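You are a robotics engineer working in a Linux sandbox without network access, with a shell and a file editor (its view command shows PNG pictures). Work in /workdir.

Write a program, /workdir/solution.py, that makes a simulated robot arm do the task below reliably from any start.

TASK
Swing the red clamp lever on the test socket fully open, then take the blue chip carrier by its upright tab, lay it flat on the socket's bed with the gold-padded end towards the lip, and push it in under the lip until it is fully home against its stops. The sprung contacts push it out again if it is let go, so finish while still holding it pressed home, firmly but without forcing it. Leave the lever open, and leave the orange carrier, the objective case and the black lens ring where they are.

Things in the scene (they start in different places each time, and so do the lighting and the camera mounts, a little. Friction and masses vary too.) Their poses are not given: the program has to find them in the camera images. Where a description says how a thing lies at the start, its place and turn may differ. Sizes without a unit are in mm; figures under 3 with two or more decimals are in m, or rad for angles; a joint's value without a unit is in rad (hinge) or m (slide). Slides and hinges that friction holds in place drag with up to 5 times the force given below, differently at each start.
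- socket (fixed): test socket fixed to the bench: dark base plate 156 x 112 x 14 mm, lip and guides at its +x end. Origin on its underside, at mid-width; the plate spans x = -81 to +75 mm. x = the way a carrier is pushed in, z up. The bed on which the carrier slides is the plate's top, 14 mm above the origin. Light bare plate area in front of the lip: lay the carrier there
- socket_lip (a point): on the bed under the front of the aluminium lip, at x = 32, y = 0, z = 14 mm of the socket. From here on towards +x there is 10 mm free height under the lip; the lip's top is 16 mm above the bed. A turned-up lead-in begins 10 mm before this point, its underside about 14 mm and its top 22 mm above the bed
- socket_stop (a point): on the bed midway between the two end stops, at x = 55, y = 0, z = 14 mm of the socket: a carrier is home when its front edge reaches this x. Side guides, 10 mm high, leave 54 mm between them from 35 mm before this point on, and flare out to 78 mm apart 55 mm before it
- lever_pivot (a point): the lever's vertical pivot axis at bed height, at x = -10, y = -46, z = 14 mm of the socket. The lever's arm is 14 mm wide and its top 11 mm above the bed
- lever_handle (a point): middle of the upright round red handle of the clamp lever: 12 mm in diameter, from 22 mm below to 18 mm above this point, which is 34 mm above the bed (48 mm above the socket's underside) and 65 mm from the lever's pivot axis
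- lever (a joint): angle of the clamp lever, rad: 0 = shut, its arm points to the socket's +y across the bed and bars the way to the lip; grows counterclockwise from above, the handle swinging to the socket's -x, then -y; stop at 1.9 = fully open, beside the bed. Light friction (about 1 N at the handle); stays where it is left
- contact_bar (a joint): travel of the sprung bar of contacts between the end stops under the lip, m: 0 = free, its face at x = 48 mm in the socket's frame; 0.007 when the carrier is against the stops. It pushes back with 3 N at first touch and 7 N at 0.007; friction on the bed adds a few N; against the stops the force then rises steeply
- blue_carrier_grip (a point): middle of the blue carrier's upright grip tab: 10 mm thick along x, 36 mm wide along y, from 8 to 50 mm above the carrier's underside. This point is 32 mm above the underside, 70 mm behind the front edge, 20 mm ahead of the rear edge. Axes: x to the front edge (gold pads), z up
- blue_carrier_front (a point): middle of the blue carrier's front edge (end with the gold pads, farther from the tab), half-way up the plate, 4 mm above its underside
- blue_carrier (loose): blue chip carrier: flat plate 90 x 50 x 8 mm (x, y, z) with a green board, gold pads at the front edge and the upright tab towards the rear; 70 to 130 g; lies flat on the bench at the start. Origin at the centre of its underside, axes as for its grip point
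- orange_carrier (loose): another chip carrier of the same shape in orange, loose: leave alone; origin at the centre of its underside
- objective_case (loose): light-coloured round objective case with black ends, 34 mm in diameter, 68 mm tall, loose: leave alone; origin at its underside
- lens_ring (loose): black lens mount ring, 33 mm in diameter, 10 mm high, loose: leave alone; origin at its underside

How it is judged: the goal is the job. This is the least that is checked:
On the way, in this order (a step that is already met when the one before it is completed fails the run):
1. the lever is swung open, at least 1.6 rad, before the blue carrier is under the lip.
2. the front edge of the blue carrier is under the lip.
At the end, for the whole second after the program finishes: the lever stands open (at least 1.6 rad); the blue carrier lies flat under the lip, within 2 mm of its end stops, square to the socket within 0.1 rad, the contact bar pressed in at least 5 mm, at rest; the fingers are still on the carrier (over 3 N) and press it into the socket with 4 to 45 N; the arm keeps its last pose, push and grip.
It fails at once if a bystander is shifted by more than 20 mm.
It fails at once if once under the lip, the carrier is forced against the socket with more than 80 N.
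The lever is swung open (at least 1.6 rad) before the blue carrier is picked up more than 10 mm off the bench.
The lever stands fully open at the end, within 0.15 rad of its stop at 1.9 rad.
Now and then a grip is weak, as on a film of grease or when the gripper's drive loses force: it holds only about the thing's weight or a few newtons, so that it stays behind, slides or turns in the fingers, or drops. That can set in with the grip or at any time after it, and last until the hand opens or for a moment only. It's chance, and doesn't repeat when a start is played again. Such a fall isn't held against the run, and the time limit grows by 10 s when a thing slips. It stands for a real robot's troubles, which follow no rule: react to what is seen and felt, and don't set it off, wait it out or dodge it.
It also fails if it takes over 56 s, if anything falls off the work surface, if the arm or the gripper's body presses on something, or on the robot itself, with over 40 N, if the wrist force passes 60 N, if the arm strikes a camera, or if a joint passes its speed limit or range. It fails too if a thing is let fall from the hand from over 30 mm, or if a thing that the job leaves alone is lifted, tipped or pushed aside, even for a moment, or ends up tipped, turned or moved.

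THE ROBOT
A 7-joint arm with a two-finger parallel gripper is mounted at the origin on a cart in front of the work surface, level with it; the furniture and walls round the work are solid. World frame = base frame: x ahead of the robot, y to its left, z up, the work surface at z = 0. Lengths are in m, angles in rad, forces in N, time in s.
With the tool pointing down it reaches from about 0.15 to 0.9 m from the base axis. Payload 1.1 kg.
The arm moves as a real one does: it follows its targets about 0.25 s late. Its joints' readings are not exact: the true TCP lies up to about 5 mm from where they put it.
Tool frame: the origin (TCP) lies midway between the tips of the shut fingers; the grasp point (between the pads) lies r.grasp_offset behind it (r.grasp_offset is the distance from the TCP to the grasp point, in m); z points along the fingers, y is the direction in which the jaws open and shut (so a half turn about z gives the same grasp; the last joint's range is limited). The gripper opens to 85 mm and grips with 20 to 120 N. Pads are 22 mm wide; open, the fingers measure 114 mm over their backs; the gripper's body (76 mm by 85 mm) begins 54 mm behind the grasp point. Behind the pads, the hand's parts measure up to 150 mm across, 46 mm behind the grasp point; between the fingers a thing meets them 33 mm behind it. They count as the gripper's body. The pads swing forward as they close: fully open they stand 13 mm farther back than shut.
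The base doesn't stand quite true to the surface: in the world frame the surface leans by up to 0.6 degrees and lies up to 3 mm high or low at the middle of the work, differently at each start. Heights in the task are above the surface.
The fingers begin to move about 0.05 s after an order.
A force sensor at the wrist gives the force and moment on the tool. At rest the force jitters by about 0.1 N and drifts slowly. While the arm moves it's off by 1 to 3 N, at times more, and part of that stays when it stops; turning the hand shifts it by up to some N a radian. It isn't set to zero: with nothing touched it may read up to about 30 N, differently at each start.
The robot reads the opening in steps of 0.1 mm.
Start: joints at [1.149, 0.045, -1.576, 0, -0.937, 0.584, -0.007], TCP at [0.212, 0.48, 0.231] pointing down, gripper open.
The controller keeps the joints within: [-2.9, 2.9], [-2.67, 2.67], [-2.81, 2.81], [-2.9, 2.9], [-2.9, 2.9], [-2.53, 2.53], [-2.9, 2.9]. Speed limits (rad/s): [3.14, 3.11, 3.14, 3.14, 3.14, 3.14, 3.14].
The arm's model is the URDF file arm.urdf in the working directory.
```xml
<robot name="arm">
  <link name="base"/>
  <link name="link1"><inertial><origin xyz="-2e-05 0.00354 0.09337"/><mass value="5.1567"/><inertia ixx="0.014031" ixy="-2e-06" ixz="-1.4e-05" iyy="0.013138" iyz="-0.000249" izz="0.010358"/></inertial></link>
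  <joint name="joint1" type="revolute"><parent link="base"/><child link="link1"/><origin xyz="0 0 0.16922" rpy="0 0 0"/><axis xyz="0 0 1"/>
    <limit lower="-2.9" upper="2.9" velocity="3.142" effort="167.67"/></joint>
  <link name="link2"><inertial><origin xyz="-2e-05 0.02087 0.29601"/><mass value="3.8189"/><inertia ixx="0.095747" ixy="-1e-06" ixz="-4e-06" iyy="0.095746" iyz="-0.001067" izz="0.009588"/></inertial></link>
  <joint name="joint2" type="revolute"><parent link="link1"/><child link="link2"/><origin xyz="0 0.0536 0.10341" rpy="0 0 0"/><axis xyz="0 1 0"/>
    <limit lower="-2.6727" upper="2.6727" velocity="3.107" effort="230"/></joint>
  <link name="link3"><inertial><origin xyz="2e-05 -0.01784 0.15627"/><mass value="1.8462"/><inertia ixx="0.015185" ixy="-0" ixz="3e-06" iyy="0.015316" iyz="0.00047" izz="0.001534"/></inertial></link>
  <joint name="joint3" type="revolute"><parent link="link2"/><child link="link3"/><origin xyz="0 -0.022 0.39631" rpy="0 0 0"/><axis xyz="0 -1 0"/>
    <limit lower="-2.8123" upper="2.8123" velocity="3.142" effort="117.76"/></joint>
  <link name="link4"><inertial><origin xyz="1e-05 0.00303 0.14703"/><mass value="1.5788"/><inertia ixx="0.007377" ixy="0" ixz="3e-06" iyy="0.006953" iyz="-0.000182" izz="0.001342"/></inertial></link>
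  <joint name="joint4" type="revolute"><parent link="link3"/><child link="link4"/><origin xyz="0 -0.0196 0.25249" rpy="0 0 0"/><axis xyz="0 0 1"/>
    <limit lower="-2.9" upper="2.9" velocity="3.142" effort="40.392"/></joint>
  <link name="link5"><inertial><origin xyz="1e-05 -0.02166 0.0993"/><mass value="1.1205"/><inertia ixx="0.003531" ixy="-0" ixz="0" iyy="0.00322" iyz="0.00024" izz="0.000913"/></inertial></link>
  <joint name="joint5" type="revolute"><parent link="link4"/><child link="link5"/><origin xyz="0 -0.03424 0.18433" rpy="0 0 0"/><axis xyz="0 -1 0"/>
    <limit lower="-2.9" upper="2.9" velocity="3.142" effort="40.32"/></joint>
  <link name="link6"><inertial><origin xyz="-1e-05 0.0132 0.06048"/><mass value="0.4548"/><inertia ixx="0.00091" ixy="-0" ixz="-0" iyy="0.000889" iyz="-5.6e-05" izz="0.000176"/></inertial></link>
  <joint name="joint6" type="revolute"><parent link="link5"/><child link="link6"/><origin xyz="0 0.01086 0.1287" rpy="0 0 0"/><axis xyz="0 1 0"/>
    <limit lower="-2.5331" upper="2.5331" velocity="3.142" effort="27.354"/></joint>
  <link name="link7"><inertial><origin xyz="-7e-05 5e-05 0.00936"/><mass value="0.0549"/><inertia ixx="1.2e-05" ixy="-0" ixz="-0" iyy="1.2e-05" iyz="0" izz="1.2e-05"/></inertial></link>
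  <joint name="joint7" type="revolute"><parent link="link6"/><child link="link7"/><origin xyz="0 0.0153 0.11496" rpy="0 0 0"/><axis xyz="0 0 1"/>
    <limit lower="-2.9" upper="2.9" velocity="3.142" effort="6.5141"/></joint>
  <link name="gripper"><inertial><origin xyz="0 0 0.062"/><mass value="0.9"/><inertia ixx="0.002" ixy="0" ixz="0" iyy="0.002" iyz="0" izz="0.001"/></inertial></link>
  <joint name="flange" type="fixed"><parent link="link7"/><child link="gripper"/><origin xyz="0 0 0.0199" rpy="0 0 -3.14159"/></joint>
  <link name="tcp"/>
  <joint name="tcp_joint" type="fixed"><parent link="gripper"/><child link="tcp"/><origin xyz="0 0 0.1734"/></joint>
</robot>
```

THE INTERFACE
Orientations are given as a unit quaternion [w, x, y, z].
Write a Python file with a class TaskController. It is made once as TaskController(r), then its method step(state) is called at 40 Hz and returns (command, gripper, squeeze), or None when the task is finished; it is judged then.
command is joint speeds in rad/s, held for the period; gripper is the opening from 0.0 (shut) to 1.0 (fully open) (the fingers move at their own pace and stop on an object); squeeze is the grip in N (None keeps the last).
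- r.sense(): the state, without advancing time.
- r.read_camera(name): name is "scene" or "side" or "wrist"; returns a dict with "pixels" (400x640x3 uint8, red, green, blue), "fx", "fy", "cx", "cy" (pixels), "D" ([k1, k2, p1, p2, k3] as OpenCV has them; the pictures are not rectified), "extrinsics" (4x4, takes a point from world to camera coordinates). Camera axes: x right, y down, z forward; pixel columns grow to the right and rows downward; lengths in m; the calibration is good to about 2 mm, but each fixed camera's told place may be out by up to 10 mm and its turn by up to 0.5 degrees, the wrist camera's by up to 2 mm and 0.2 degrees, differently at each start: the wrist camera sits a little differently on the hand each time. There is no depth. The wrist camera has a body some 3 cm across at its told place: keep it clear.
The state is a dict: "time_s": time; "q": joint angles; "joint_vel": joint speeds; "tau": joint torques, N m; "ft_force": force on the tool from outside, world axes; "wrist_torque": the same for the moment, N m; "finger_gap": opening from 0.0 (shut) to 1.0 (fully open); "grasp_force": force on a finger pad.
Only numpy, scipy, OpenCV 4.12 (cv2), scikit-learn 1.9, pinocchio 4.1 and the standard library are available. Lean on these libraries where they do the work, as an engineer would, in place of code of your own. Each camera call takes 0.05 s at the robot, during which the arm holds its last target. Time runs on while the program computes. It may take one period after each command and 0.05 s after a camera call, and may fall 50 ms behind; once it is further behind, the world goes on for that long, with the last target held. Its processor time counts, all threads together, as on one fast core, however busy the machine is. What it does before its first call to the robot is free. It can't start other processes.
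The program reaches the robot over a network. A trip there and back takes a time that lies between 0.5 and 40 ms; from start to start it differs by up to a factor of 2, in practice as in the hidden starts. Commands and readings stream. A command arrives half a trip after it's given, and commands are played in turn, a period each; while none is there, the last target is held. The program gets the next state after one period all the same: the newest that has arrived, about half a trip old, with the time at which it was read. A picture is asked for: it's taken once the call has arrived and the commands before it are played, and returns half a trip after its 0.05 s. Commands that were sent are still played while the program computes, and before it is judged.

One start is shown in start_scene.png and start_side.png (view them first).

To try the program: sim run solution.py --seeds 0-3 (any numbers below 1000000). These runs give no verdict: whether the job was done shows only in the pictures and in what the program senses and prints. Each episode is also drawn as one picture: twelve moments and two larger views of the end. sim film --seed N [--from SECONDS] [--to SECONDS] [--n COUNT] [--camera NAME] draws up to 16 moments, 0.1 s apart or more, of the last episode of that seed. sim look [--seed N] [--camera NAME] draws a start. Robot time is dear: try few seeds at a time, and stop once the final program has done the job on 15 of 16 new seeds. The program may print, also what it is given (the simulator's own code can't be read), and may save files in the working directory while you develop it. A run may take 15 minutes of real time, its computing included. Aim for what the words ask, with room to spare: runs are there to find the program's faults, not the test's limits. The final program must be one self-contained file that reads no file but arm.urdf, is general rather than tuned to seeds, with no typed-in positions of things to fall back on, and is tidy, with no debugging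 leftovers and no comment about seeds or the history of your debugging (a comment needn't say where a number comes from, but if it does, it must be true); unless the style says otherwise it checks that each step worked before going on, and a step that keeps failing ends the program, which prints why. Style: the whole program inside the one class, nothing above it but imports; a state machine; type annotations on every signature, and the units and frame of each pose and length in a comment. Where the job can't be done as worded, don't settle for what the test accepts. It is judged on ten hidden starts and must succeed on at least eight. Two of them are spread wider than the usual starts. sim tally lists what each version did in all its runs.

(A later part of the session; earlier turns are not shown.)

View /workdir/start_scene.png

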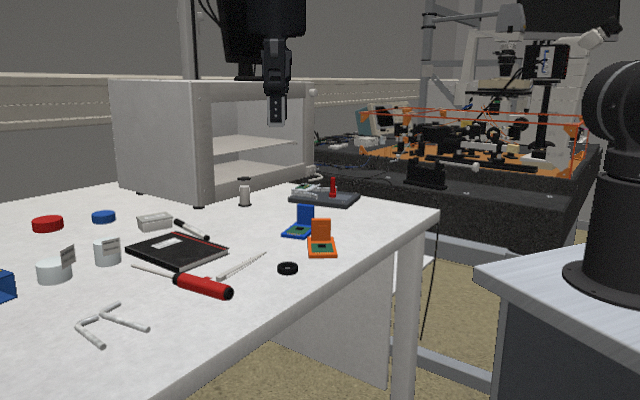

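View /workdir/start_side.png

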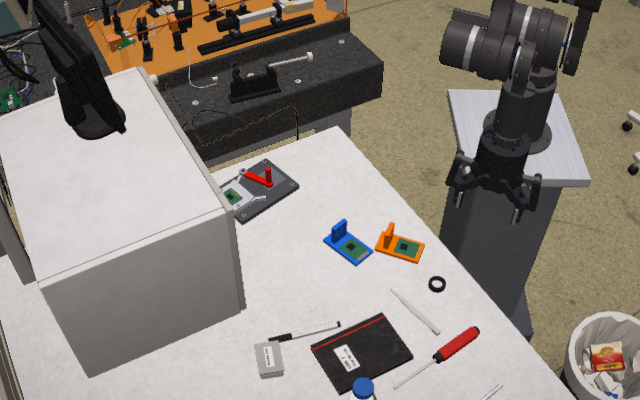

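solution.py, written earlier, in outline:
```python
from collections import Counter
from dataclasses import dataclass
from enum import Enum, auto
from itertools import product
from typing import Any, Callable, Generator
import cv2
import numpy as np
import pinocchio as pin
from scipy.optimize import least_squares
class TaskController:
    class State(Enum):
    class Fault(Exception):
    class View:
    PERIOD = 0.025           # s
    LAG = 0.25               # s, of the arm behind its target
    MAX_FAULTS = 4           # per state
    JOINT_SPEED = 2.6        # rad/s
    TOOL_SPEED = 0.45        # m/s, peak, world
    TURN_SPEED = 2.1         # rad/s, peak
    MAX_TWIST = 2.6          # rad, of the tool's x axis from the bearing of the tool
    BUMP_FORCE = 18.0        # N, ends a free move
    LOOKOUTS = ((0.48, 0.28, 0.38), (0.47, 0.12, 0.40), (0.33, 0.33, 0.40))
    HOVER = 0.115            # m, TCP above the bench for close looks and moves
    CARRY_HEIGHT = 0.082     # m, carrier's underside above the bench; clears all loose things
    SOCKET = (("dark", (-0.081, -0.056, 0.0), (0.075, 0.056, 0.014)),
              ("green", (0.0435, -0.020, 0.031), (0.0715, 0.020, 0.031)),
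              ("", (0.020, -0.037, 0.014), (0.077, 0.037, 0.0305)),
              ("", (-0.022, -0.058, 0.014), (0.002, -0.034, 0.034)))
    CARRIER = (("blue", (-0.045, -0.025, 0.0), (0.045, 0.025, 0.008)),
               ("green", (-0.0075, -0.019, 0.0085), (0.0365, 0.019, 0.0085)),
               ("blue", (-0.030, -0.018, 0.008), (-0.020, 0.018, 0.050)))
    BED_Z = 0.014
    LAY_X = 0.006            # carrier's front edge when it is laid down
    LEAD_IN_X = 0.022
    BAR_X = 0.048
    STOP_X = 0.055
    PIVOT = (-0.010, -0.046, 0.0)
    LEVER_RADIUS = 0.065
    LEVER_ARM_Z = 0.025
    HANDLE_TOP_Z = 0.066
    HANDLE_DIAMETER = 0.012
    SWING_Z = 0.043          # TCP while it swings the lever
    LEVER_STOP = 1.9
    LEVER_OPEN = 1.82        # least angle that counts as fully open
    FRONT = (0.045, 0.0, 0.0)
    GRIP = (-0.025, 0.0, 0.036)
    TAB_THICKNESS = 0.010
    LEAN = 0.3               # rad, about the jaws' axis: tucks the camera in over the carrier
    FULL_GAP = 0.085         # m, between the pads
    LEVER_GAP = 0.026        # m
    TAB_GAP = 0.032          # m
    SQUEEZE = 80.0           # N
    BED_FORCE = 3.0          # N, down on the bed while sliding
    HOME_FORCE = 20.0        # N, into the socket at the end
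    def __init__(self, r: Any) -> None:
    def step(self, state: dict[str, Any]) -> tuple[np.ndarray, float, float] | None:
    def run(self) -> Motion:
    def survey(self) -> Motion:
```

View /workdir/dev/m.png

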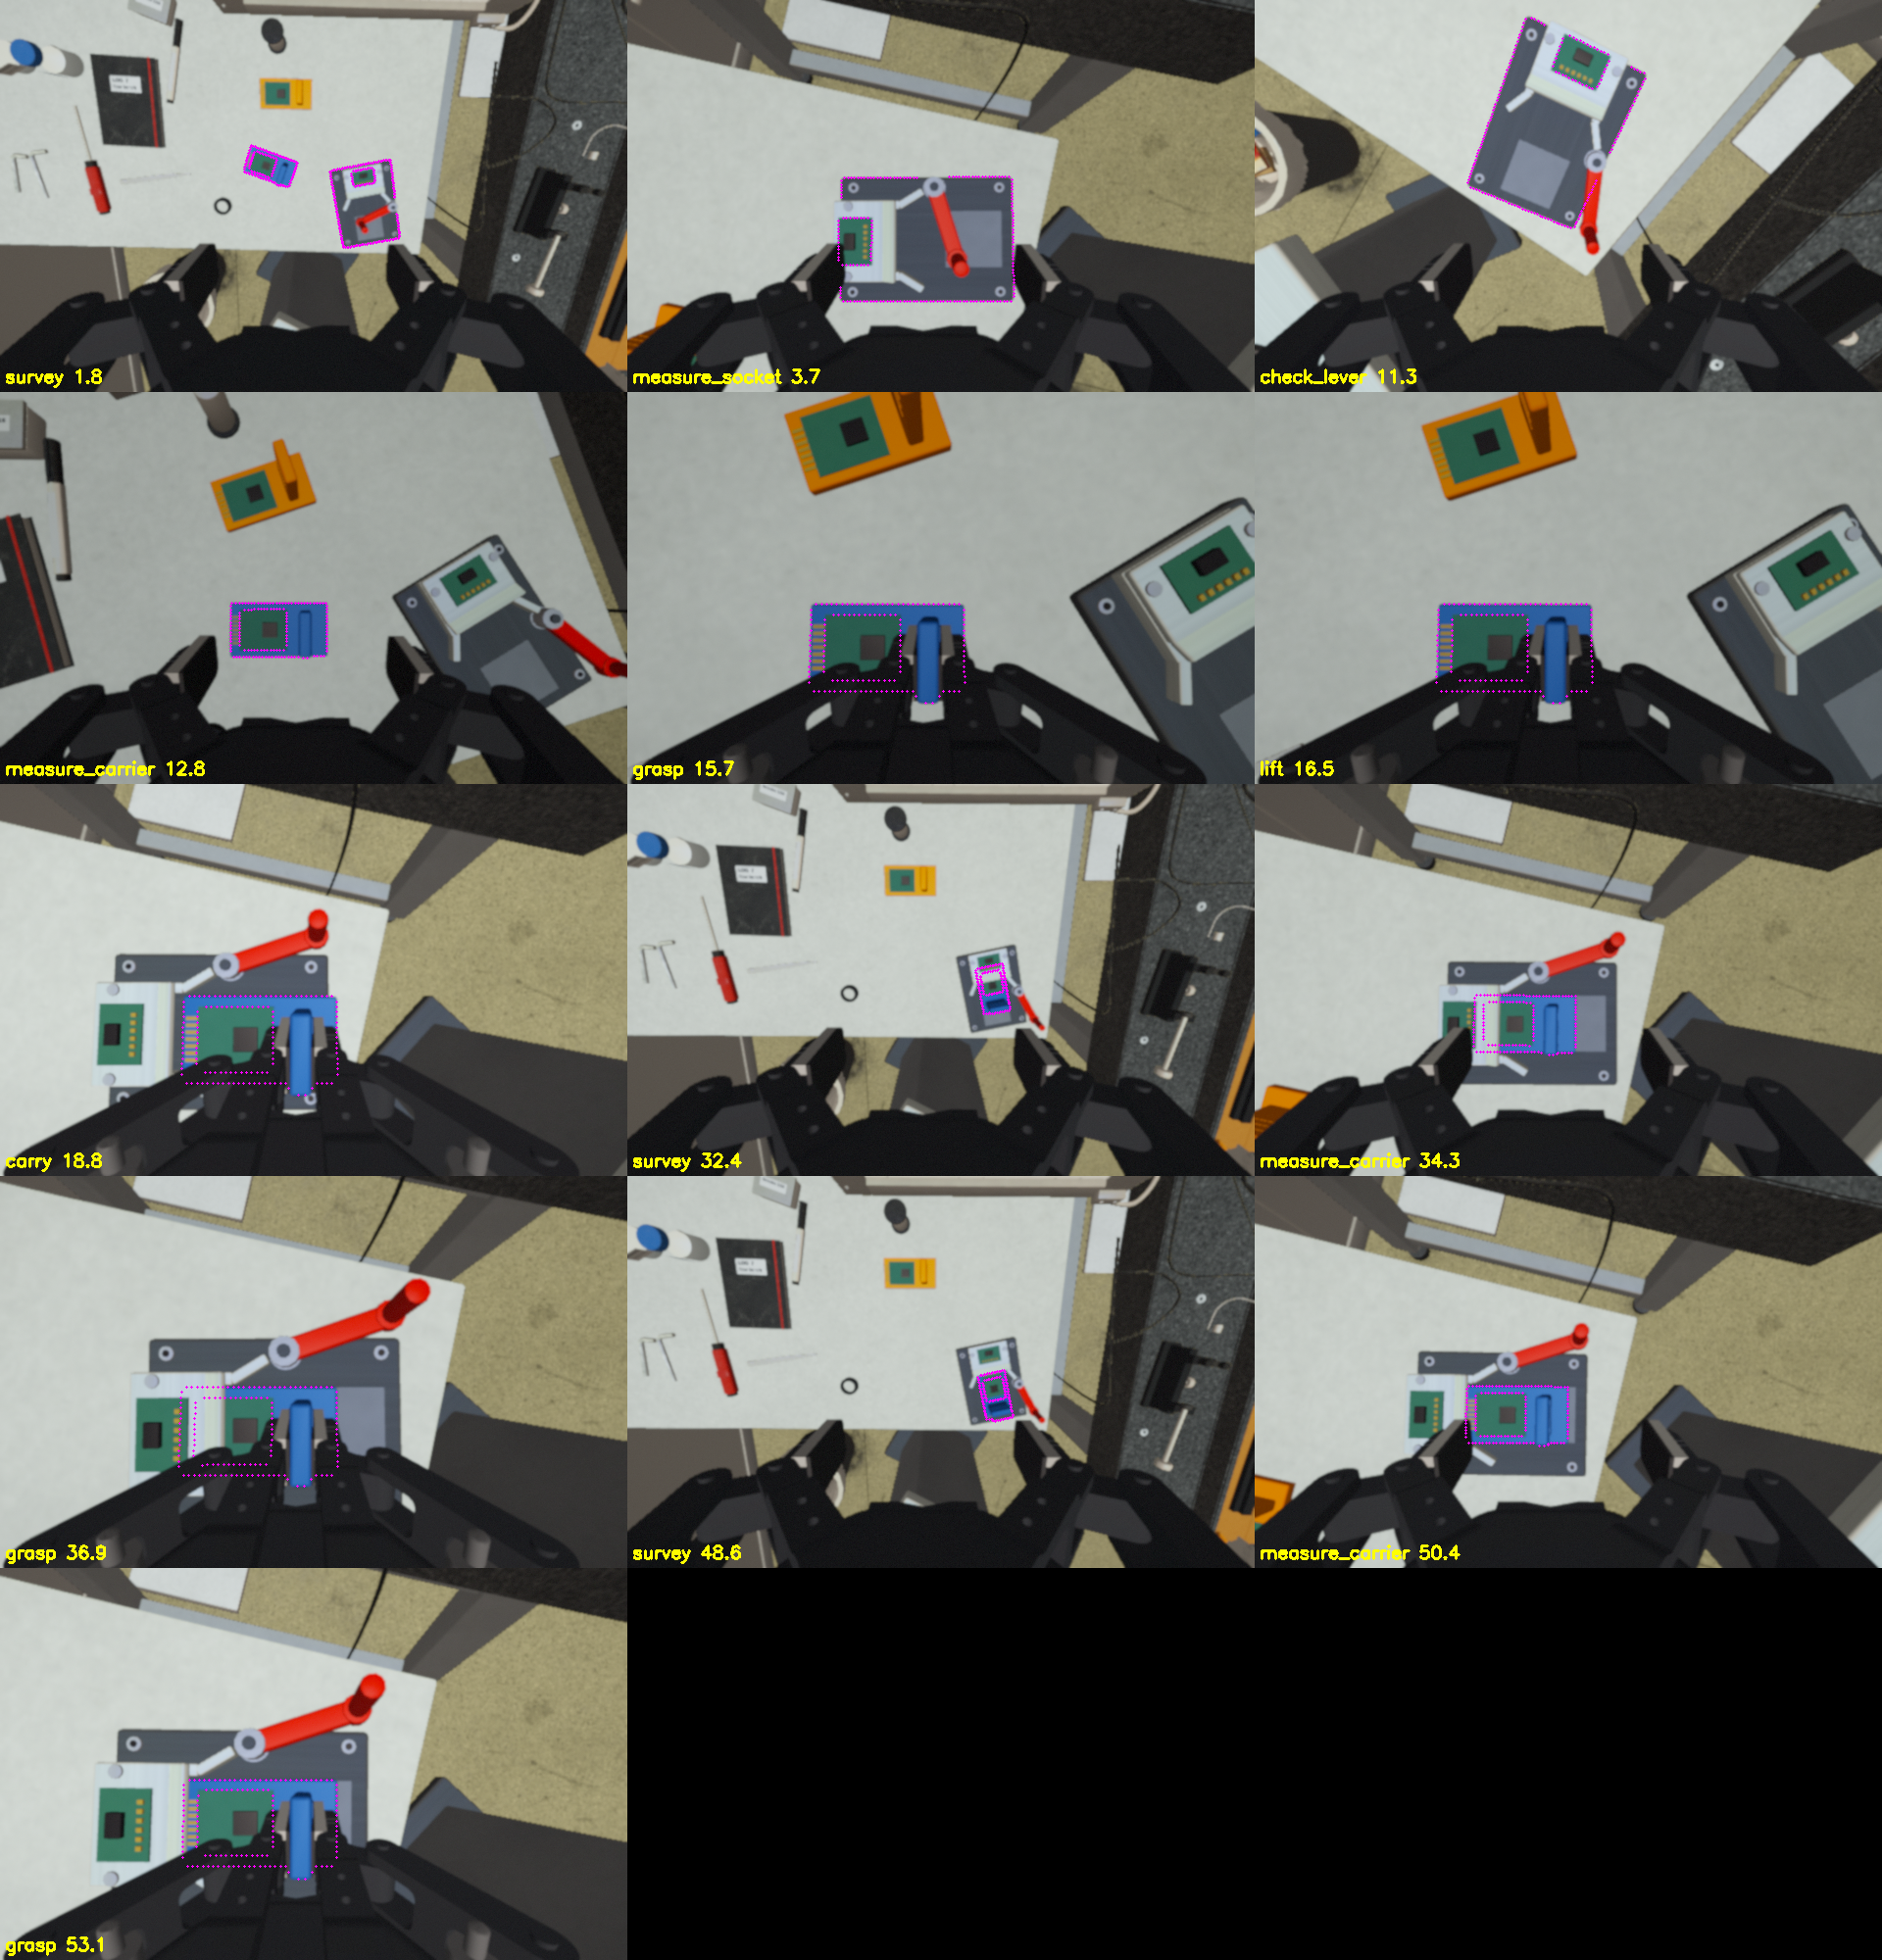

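```bash
cd /workdir; cat > dev/a3.py <<'E'
import sys,glob,pickle,numpy as np,types
sys.path[:0]=['.','dev']
from solution import *
np.set_printoptions(precision=1,suppress=True,floatmode='fixed',linewidth=200)
c=TaskController(types.SimpleNamespace(grasp_offset=.0187))
L,P,F=pickle.load(open(sorted(glob.glob('dev/r_*.pkl'))[-1],'rb'))
S=pin.SE3([f for f in F if f[0]==1][0][4])
i0=[i for i,l in enumerate(L) if l['time_s']>19.7][0]; R0=c.tool_pose(L[i0]['q']).rotation
print(L[i0]['q'])
for l in L[i0::10]:
    if l['time_s']>31: break
    T=c.tool_pose(l['q'])
    print(f"{l['time_s']:.2f}",l['front']*1e3,(l['goal']-l['front'])*1e3,'f',l['f'],'rot',S.rotation.T@pin.log3(T.rotation@R0.T)*1e3,'M',S.rotation.T@(l['wrist_torque']-L[i0]['wrist_torque'])*10,'tau',l['tau']-L[i0]['tau'],f"{l['finger_gap']*85:.1f} {l['grasp_force']:.0f}")
E
python3 dev/a3.py
```

```text
[ 0.5 -0.1 -2.2 -0.4 -0.7  0.3  1.6]
19.73 [ 7.6 -0.5 19.3] [-0.7  0.5 -1.6] f [-0.1 -0.1 -0.1] rot [ 0.0  0.0 -0.0] M [0.0 0.0 0.0] tau [0.0 0.0 0.0 0.0 0.0 0.0 0.0] 9.0 79
19.98 [ 7.6 -0.2 18.4] [-0.8  0.2 -2.1] f [-0.2 -0.2 -0.1] rot [-0.1  0.1  0.6] M [-0.0 -0.1  0.1] tau [ 0.1  0.2 -0.1  0.0  0.0 -0.0  0.0] 9.0 79
20.23 [ 7.9 -0.4 17.7] [ 0.9  0.4 -1.0] f [-1.1  0.3  5.6] rot [-0.6 -0.3  1.1] M [-1.1  1.2 -0.4] tau [-0.1  2.0 -1.3  0.4  0.2  0.0  0.0] 9.0 80
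20.48 [ 9.3 -0.8 17.7] [ 4.5  0.8 -0.5] f [-3.6  0.4 19.5] rot [-2.3 -0.8  2.6] M [-5.8  4.8 -1.4] tau [0.6 8.9 4.6 1.7 0.7 1.3 0.0] 9.0 82
20.73 [13.5 -0.8 17.6] [5.4 0.8 0.0] f [-2.9 -0.3 16.1] rot [-2.3 -0.3  2.8] M [-5.4  3.6 -1.3] tau [ 0.7  6.1  5.4  1.9  0.5  1.3 -0.0] 9.0 82
20.98 [18.1 -0.7 17.6] [5.8 0.7 0.5] f [-2.7 -0.4 12.7] rot [-2.1  0.2  3.1] M [-4.4  2.2 -1.0] tau [ 0.6  4.4  6.6  1.9  0.4  1.5 -0.0] 9.0 81
21.23 [22.8 -0.6 17.6] [6.1 0.6 0.8] f [-2.1 -0.5  9.8] rot [-2.0  0.6  3.2] M [-3.5  1.6 -0.8] tau [ 0.5  3.1  7.5  2.0  0.3  1.6 -0.0] 9.0 81
21.48 [27.6 -0.6 17.6] [6.3 0.6 1.0] f [-1.8 -0.5  7.9] rot [-1.9  0.9  3.5] M [-2.9  0.8 -0.6] tau [ 0.4  2.0  8.2  2.1  0.2  1.8 -0.1] 9.0 81
21.73 [32.4 -0.5 17.6] [6.4 0.5 1.1] f [-1.7 -0.1  6.3] rot [-1.9  1.2  3.6] M [-2.4  0.3 -0.5] tau [ 0.4  1.1  8.7  2.1  0.2  1.9 -0.0] 9.0 80
21.98 [37.2 -0.5 17.7] [5.6 0.5 1.2] f [-0.9 -0.3  1.8] rot [-1.9  1.9  3.6] M [-0.8 -0.3 -0.2] tau [ 0.2 -0.9 10.4  2.9  0.0  2.0 -0.0] 9.0 80
22.23 [42.2 -0.3 18.5] [3.3 0.3 0.2] f [-0.5 -0.2 -0.4] rot [-0.8  1.7  2.0] M [-0.1  0.0  0.0] tau [ 0.0 -2.8 10.8  3.2  0.0  2.0  0.0] 9.0 79
22.48 [45.2 -0.1 18.8] [ 2.2  0.1 -0.2] f [-0.5 -0.3 -2.1] rot [0.1 1.9 0.8] M [ 1.4  1.7 -0.3] tau [ 0.1 -3.9 12.0  3.0  0.4  1.8  0.0] 9.0 79
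22.73 [47.4 -0.1 18.9] [ 1.2  0.1 -0.5] f [-0.9 -0.2 -2.7] rot [0.3 1.4 0.6] M [ 2.0  2.3 -0.4] tau [ 0.1 -4.5 12.6  2.9  0.5  1.7  0.1] 9.0 79
22.98 [48.3 -0.2 18.8] [ 1.1  0.2 -0.6] f [-3.6  0.5  0.1] rot [0.2 2.4 0.1] M [ 1.3  6.4 -1.3] tau [ 0.4 -3.8 13.2  2.8  0.4  0.7  0.1] 9.0 80
23.23 [49.4 -0.2 18.8] [ 0.8  0.2 -0.6] f [-4.3  0.4  0.5] rot [ 0.2  2.2 -0.0] M [ 0.8  7.1 -1.6] tau [ 0.5 -3.8 13.3  2.7  0.0 -0.4  0.1] 9.0 80
23.48 [50.3 -0.2 18.7] [ 0.7  0.2 -0.7] f [-4.7  0.2  0.9] rot [ 0.2  2.1 -0.1] M [ 0.2  8.1 -2.0] tau [ 0.8 -3.8 13.5  2.6 -0.7 -1.4  0.1] 9.0 80
23.73 [51.2 -0.2 18.6] [ 0.5  0.2 -0.7] f [-5.2 -0.0  1.0] rot [0.2 1.3 0.2] M [-0.4  9.0 -2.5] tau [ 1.0 -3.9 13.6  2.4 -0.5 -1.6  0.0] 9.0 80
23.98 [51.8 -0.2 18.4] [ 0.7  0.2 -0.6] f [-5.7 -0.2  1.1] rot [0.3 1.8 0.0] M [-0.7  9.5 -2.7] tau [ 1.1 -4.0 13.8  2.4 -0.4 -1.6  0.0] 9.0 80
24.23 [52.3 -0.2 18.3] [ 0.9  0.2 -0.5] f [-5.9 -0.2  1.1] rot [ 0.3  2.3 -0.1] M [-0.6  9.9 -2.8] tau [ 1.2 -4.1 14.0  2.5 -0.3 -1.7  0.0] 9.0 80
24.48 [52.8 -0.2 18.1] [ 1.1  0.2 -0.4] f [-6.1 -0.3  1.2] rot [ 0.3  2.8 -0.3] M [-0.5 10.5 -3.0] tau [ 1.2 -4.2 14.1  2.4 -0.1 -1.8  0.1] 9.0 80
24.73 [53.2 -0.2 18.0] [ 1.3  0.2 -0.3] f [-6.5 -0.2  1.1] rot [ 0.3  3.3 -0.4] M [-0.7 10.9 -3.1] tau [ 1.3 -4.3 14.3  2.5 -0.1 -1.9  0.0] 9.0 80
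24.98 [53.7 -0.2 17.8] [ 1.5  0.2 -0.2] f [-6.6 -0.0  1.7] rot [ 0.3  3.7 -0.5] M [-0.5 11.3 -3.2] tau [ 1.3 -4.2 14.3  2.4  0.1 -2.0  0.1] 9.0 80
25.23 [54.2 -0.2 17.8] [ 1.6  0.2 -0.2] f [-7.1  0.1  2.4] rot [ 0.3  4.1 -0.6] M [-0.4 11.8 -3.1] tau [ 1.2 -4.1 14.3  2.4  0.2 -2.1  0.1] 9.0 80
25.48 [54.6 -0.2 17.7] [ 1.8  0.2 -0.2] f [-8.0  0.3  3.3] rot [ 0.2  4.7 -0.7] M [-0.4 12.7 -3.4] tau [ 1.3 -3.9 14.3  2.5  0.4 -2.2  0.1] 9.0 80
25.73 [54.6 -0.3 17.6] [ 2.4  0.3 -0.0] f [-10.0   0.8   5.4] rot [ 0.2  6.0 -1.1] M [-0.2 15.0 -3.9] tau [ 1.4 -3.3 14.6  2.5  1.0 -2.2  0.1] 9.0 80
25.98 [54.6 -0.4 17.6] [2.9 0.4 0.2] f [-11.5   1.3   7.0] rot [ 0.1  7.2 -1.4] M [ 0.4 17.0 -4.4] tau [ 1.5 -3.0 14.8  2.5  1.5 -2.3  0.2] 9.0 81
26.23 [54.6 -0.4 17.6] [3.2 0.4 0.4] f [-12.5   1.8   7.6] rot [ 0.1  8.1 -1.5] M [ 0.8 18.4 -4.7] tau [ 1.4 -2.9 15.2  2.6  1.8 -2.4  0.2] 9.0 81
26.48 [54.6 -0.4 17.5] [3.6 0.5 0.5] f [-13.0   1.9   7.9] rot [-0.0  9.0 -1.7] M [ 1.1 19.6 -4.8] tau [ 1.5 -3.0 15.5  2.6  2.1 -2.4  0.1] 9.0 81
26.73 [54.6 -0.4 17.6] [3.9 0.6 0.7] f [-13.4   1.8   7.7] rot [-0.1  9.7 -1.8] M [ 1.0 20.5 -5.2] tau [ 1.7 -3.2 15.9  2.7  2.2 -2.4  0.2] 9.0 81
26.98 [54.6 -0.4 17.6] [4.3 0.6 0.9] f [-13.8   1.7   7.3] rot [-0.1 10.4 -1.8] M [ 0.8 21.3 -5.4] tau [ 1.8 -3.4 16.2  2.8  2.4 -2.4  0.2] 9.0 81
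27.23 [54.6 -0.4 17.6] [4.6 0.6 1.0] f [-14.1   1.6   7.1] rot [-0.2 11.0 -1.9] M [ 0.9 22.2 -5.5] tau [ 1.8 -3.6 16.5  2.9  2.6 -2.5  0.2] 9.0 81
27.48 [54.6 -0.5 17.6] [4.9 0.7 1.2] f [-14.4   1.7   7.0] rot [-0.3 11.7 -2.0] M [ 1.1 22.8 -5.8] tau [ 1.9 -3.8 16.8  2.9  2.7 -2.5  0.2] 9.0 81
27.73 [54.7 -0.5 17.6] [5.1 0.7 1.3] f [-14.8   1.7   6.8] rot [-0.3 12.2 -2.1] M [ 1.2 23.5 -6.1] tau [ 2.0 -4.0 17.1  2.9  2.9 -2.5  0.2] 9.0 80
27.98 [54.7 -0.5 17.6] [5.4 0.7 1.4] f [-15.1   1.7   6.7] rot [-0.4 12.8 -2.2] M [ 1.2 24.3 -6.3] tau [ 2.1 -4.1 17.4  3.0  3.1 -2.5  0.2] 9.0 80
28.23 [54.7 -0.5 17.6] [5.6 0.8 1.5] f [-15.4   1.7   6.5] rot [-0.4 13.2 -2.2] M [ 1.2 24.9 -6.5] tau [ 2.1 -4.3 17.6  3.1  3.2 -2.5  0.2] 9.0 80
28.48 [54.7 -0.5 17.6] [5.8 0.8 1.6] f [-15.6   1.6   6.4] rot [-0.4 13.7 -2.3] M [ 1.3 25.4 -6.6] tau [ 2.2 -4.5 17.9  3.2  3.3 -2.6  0.2] 9.0 80
28.73 [54.7 -0.5 17.7] [6.0 0.8 1.8] f [-15.9   1.7   6.2] rot [-0.5 14.2 -2.4] M [ 1.4 25.9 -6.8] tau [ 2.2 -4.6 18.1  3.2  3.4 -2.6  0.2] 9.0 80
28.98 [54.7 -0.5 17.7] [6.2 0.9 1.8] f [-16.1   1.7   6.2] rot [-0.5 14.5 -2.4] M [ 1.4 26.4 -6.9] tau [ 2.2 -4.7 18.3  3.2  3.5 -2.6  0.2] 9.0 80
29.23 [54.7 -0.5 17.7] [6.4 0.9 2.0] f [-16.2   1.1   6.0] rot [-0.5 15.0 -2.5] M [ 0.4 26.9 -7.2] tau [ 2.5 -4.8 18.5  3.2  3.6 -2.6  0.2] 9.0 80
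29.48 [54.7 -0.5 17.7] [6.5 0.9 2.0] f [-16.6   1.4   5.8] rot [-0.4 15.2 -2.8] M [ 0.8 27.4 -7.0] tau [ 2.8 -4.9 18.7  3.2  3.7 -2.6  0.2] 9.0 80
29.73 [54.7 -0.5 17.7] [6.6 0.9 2.1] f [-16.8   1.5   5.8] rot [-0.3 15.5 -2.9] M [ 1.1 27.9 -7.1] tau [ 3.0 -5.1 18.8  3.2  3.8 -2.6  0.1] 9.0 80
29.98 [54.8 -0.5 17.7] [6.6 0.9 2.1] f [-16.8   1.6   5.8] rot [-0.3 15.6 -3.1] M [ 1.2 28.1 -6.9] tau [ 3.0 -5.1 18.9  3.1  3.8 -2.6  0.1] 9.0 80
30.23 [61.1 -0.3 20.5] [ 0.2  0.7 -0.7] f [-4.1 -0.9  0.8] rot [-0.9  2.6  0.1] M [-1.5  6.9 -2.0] tau [ 1.0 -5.5 12.5  3.3  1.6 -1.1  0.0] 32.0 2
30.48 [61.9 -0.0 20.6] [-0.5  0.5  1.1] f [-0.0  0.0 -0.2] rot [-0.5  1.0  0.4] M [-2.1  7.9 -2.4] tau [ 1.3 -6.1 12.8  3.5  1.9 -1.1 -0.1] 32.0 2
30.73 [62.7  0.8 24.6] [-1.3 -0.4 46.2] f [ 0.8  0.0 -1.9] rot [1.4 0.6 2.4] M [-1.5  7.0 -2.1] tau [  1.4 -41.3  16.8   3.6  -1.2   1.1  -0.5] 32.0 2
30.98 [66.3 -0.1 70.6] [-4.4  1.5 28.6] f [ 0.2 -0.5 -0.3] rot [-1.1 -7.6  2.3] M [-0.7 -0.3  0.1] tau [ -0.0 -18.1  10.4   3.3  -2.5   2.1  -0.5] 32.0 0
```

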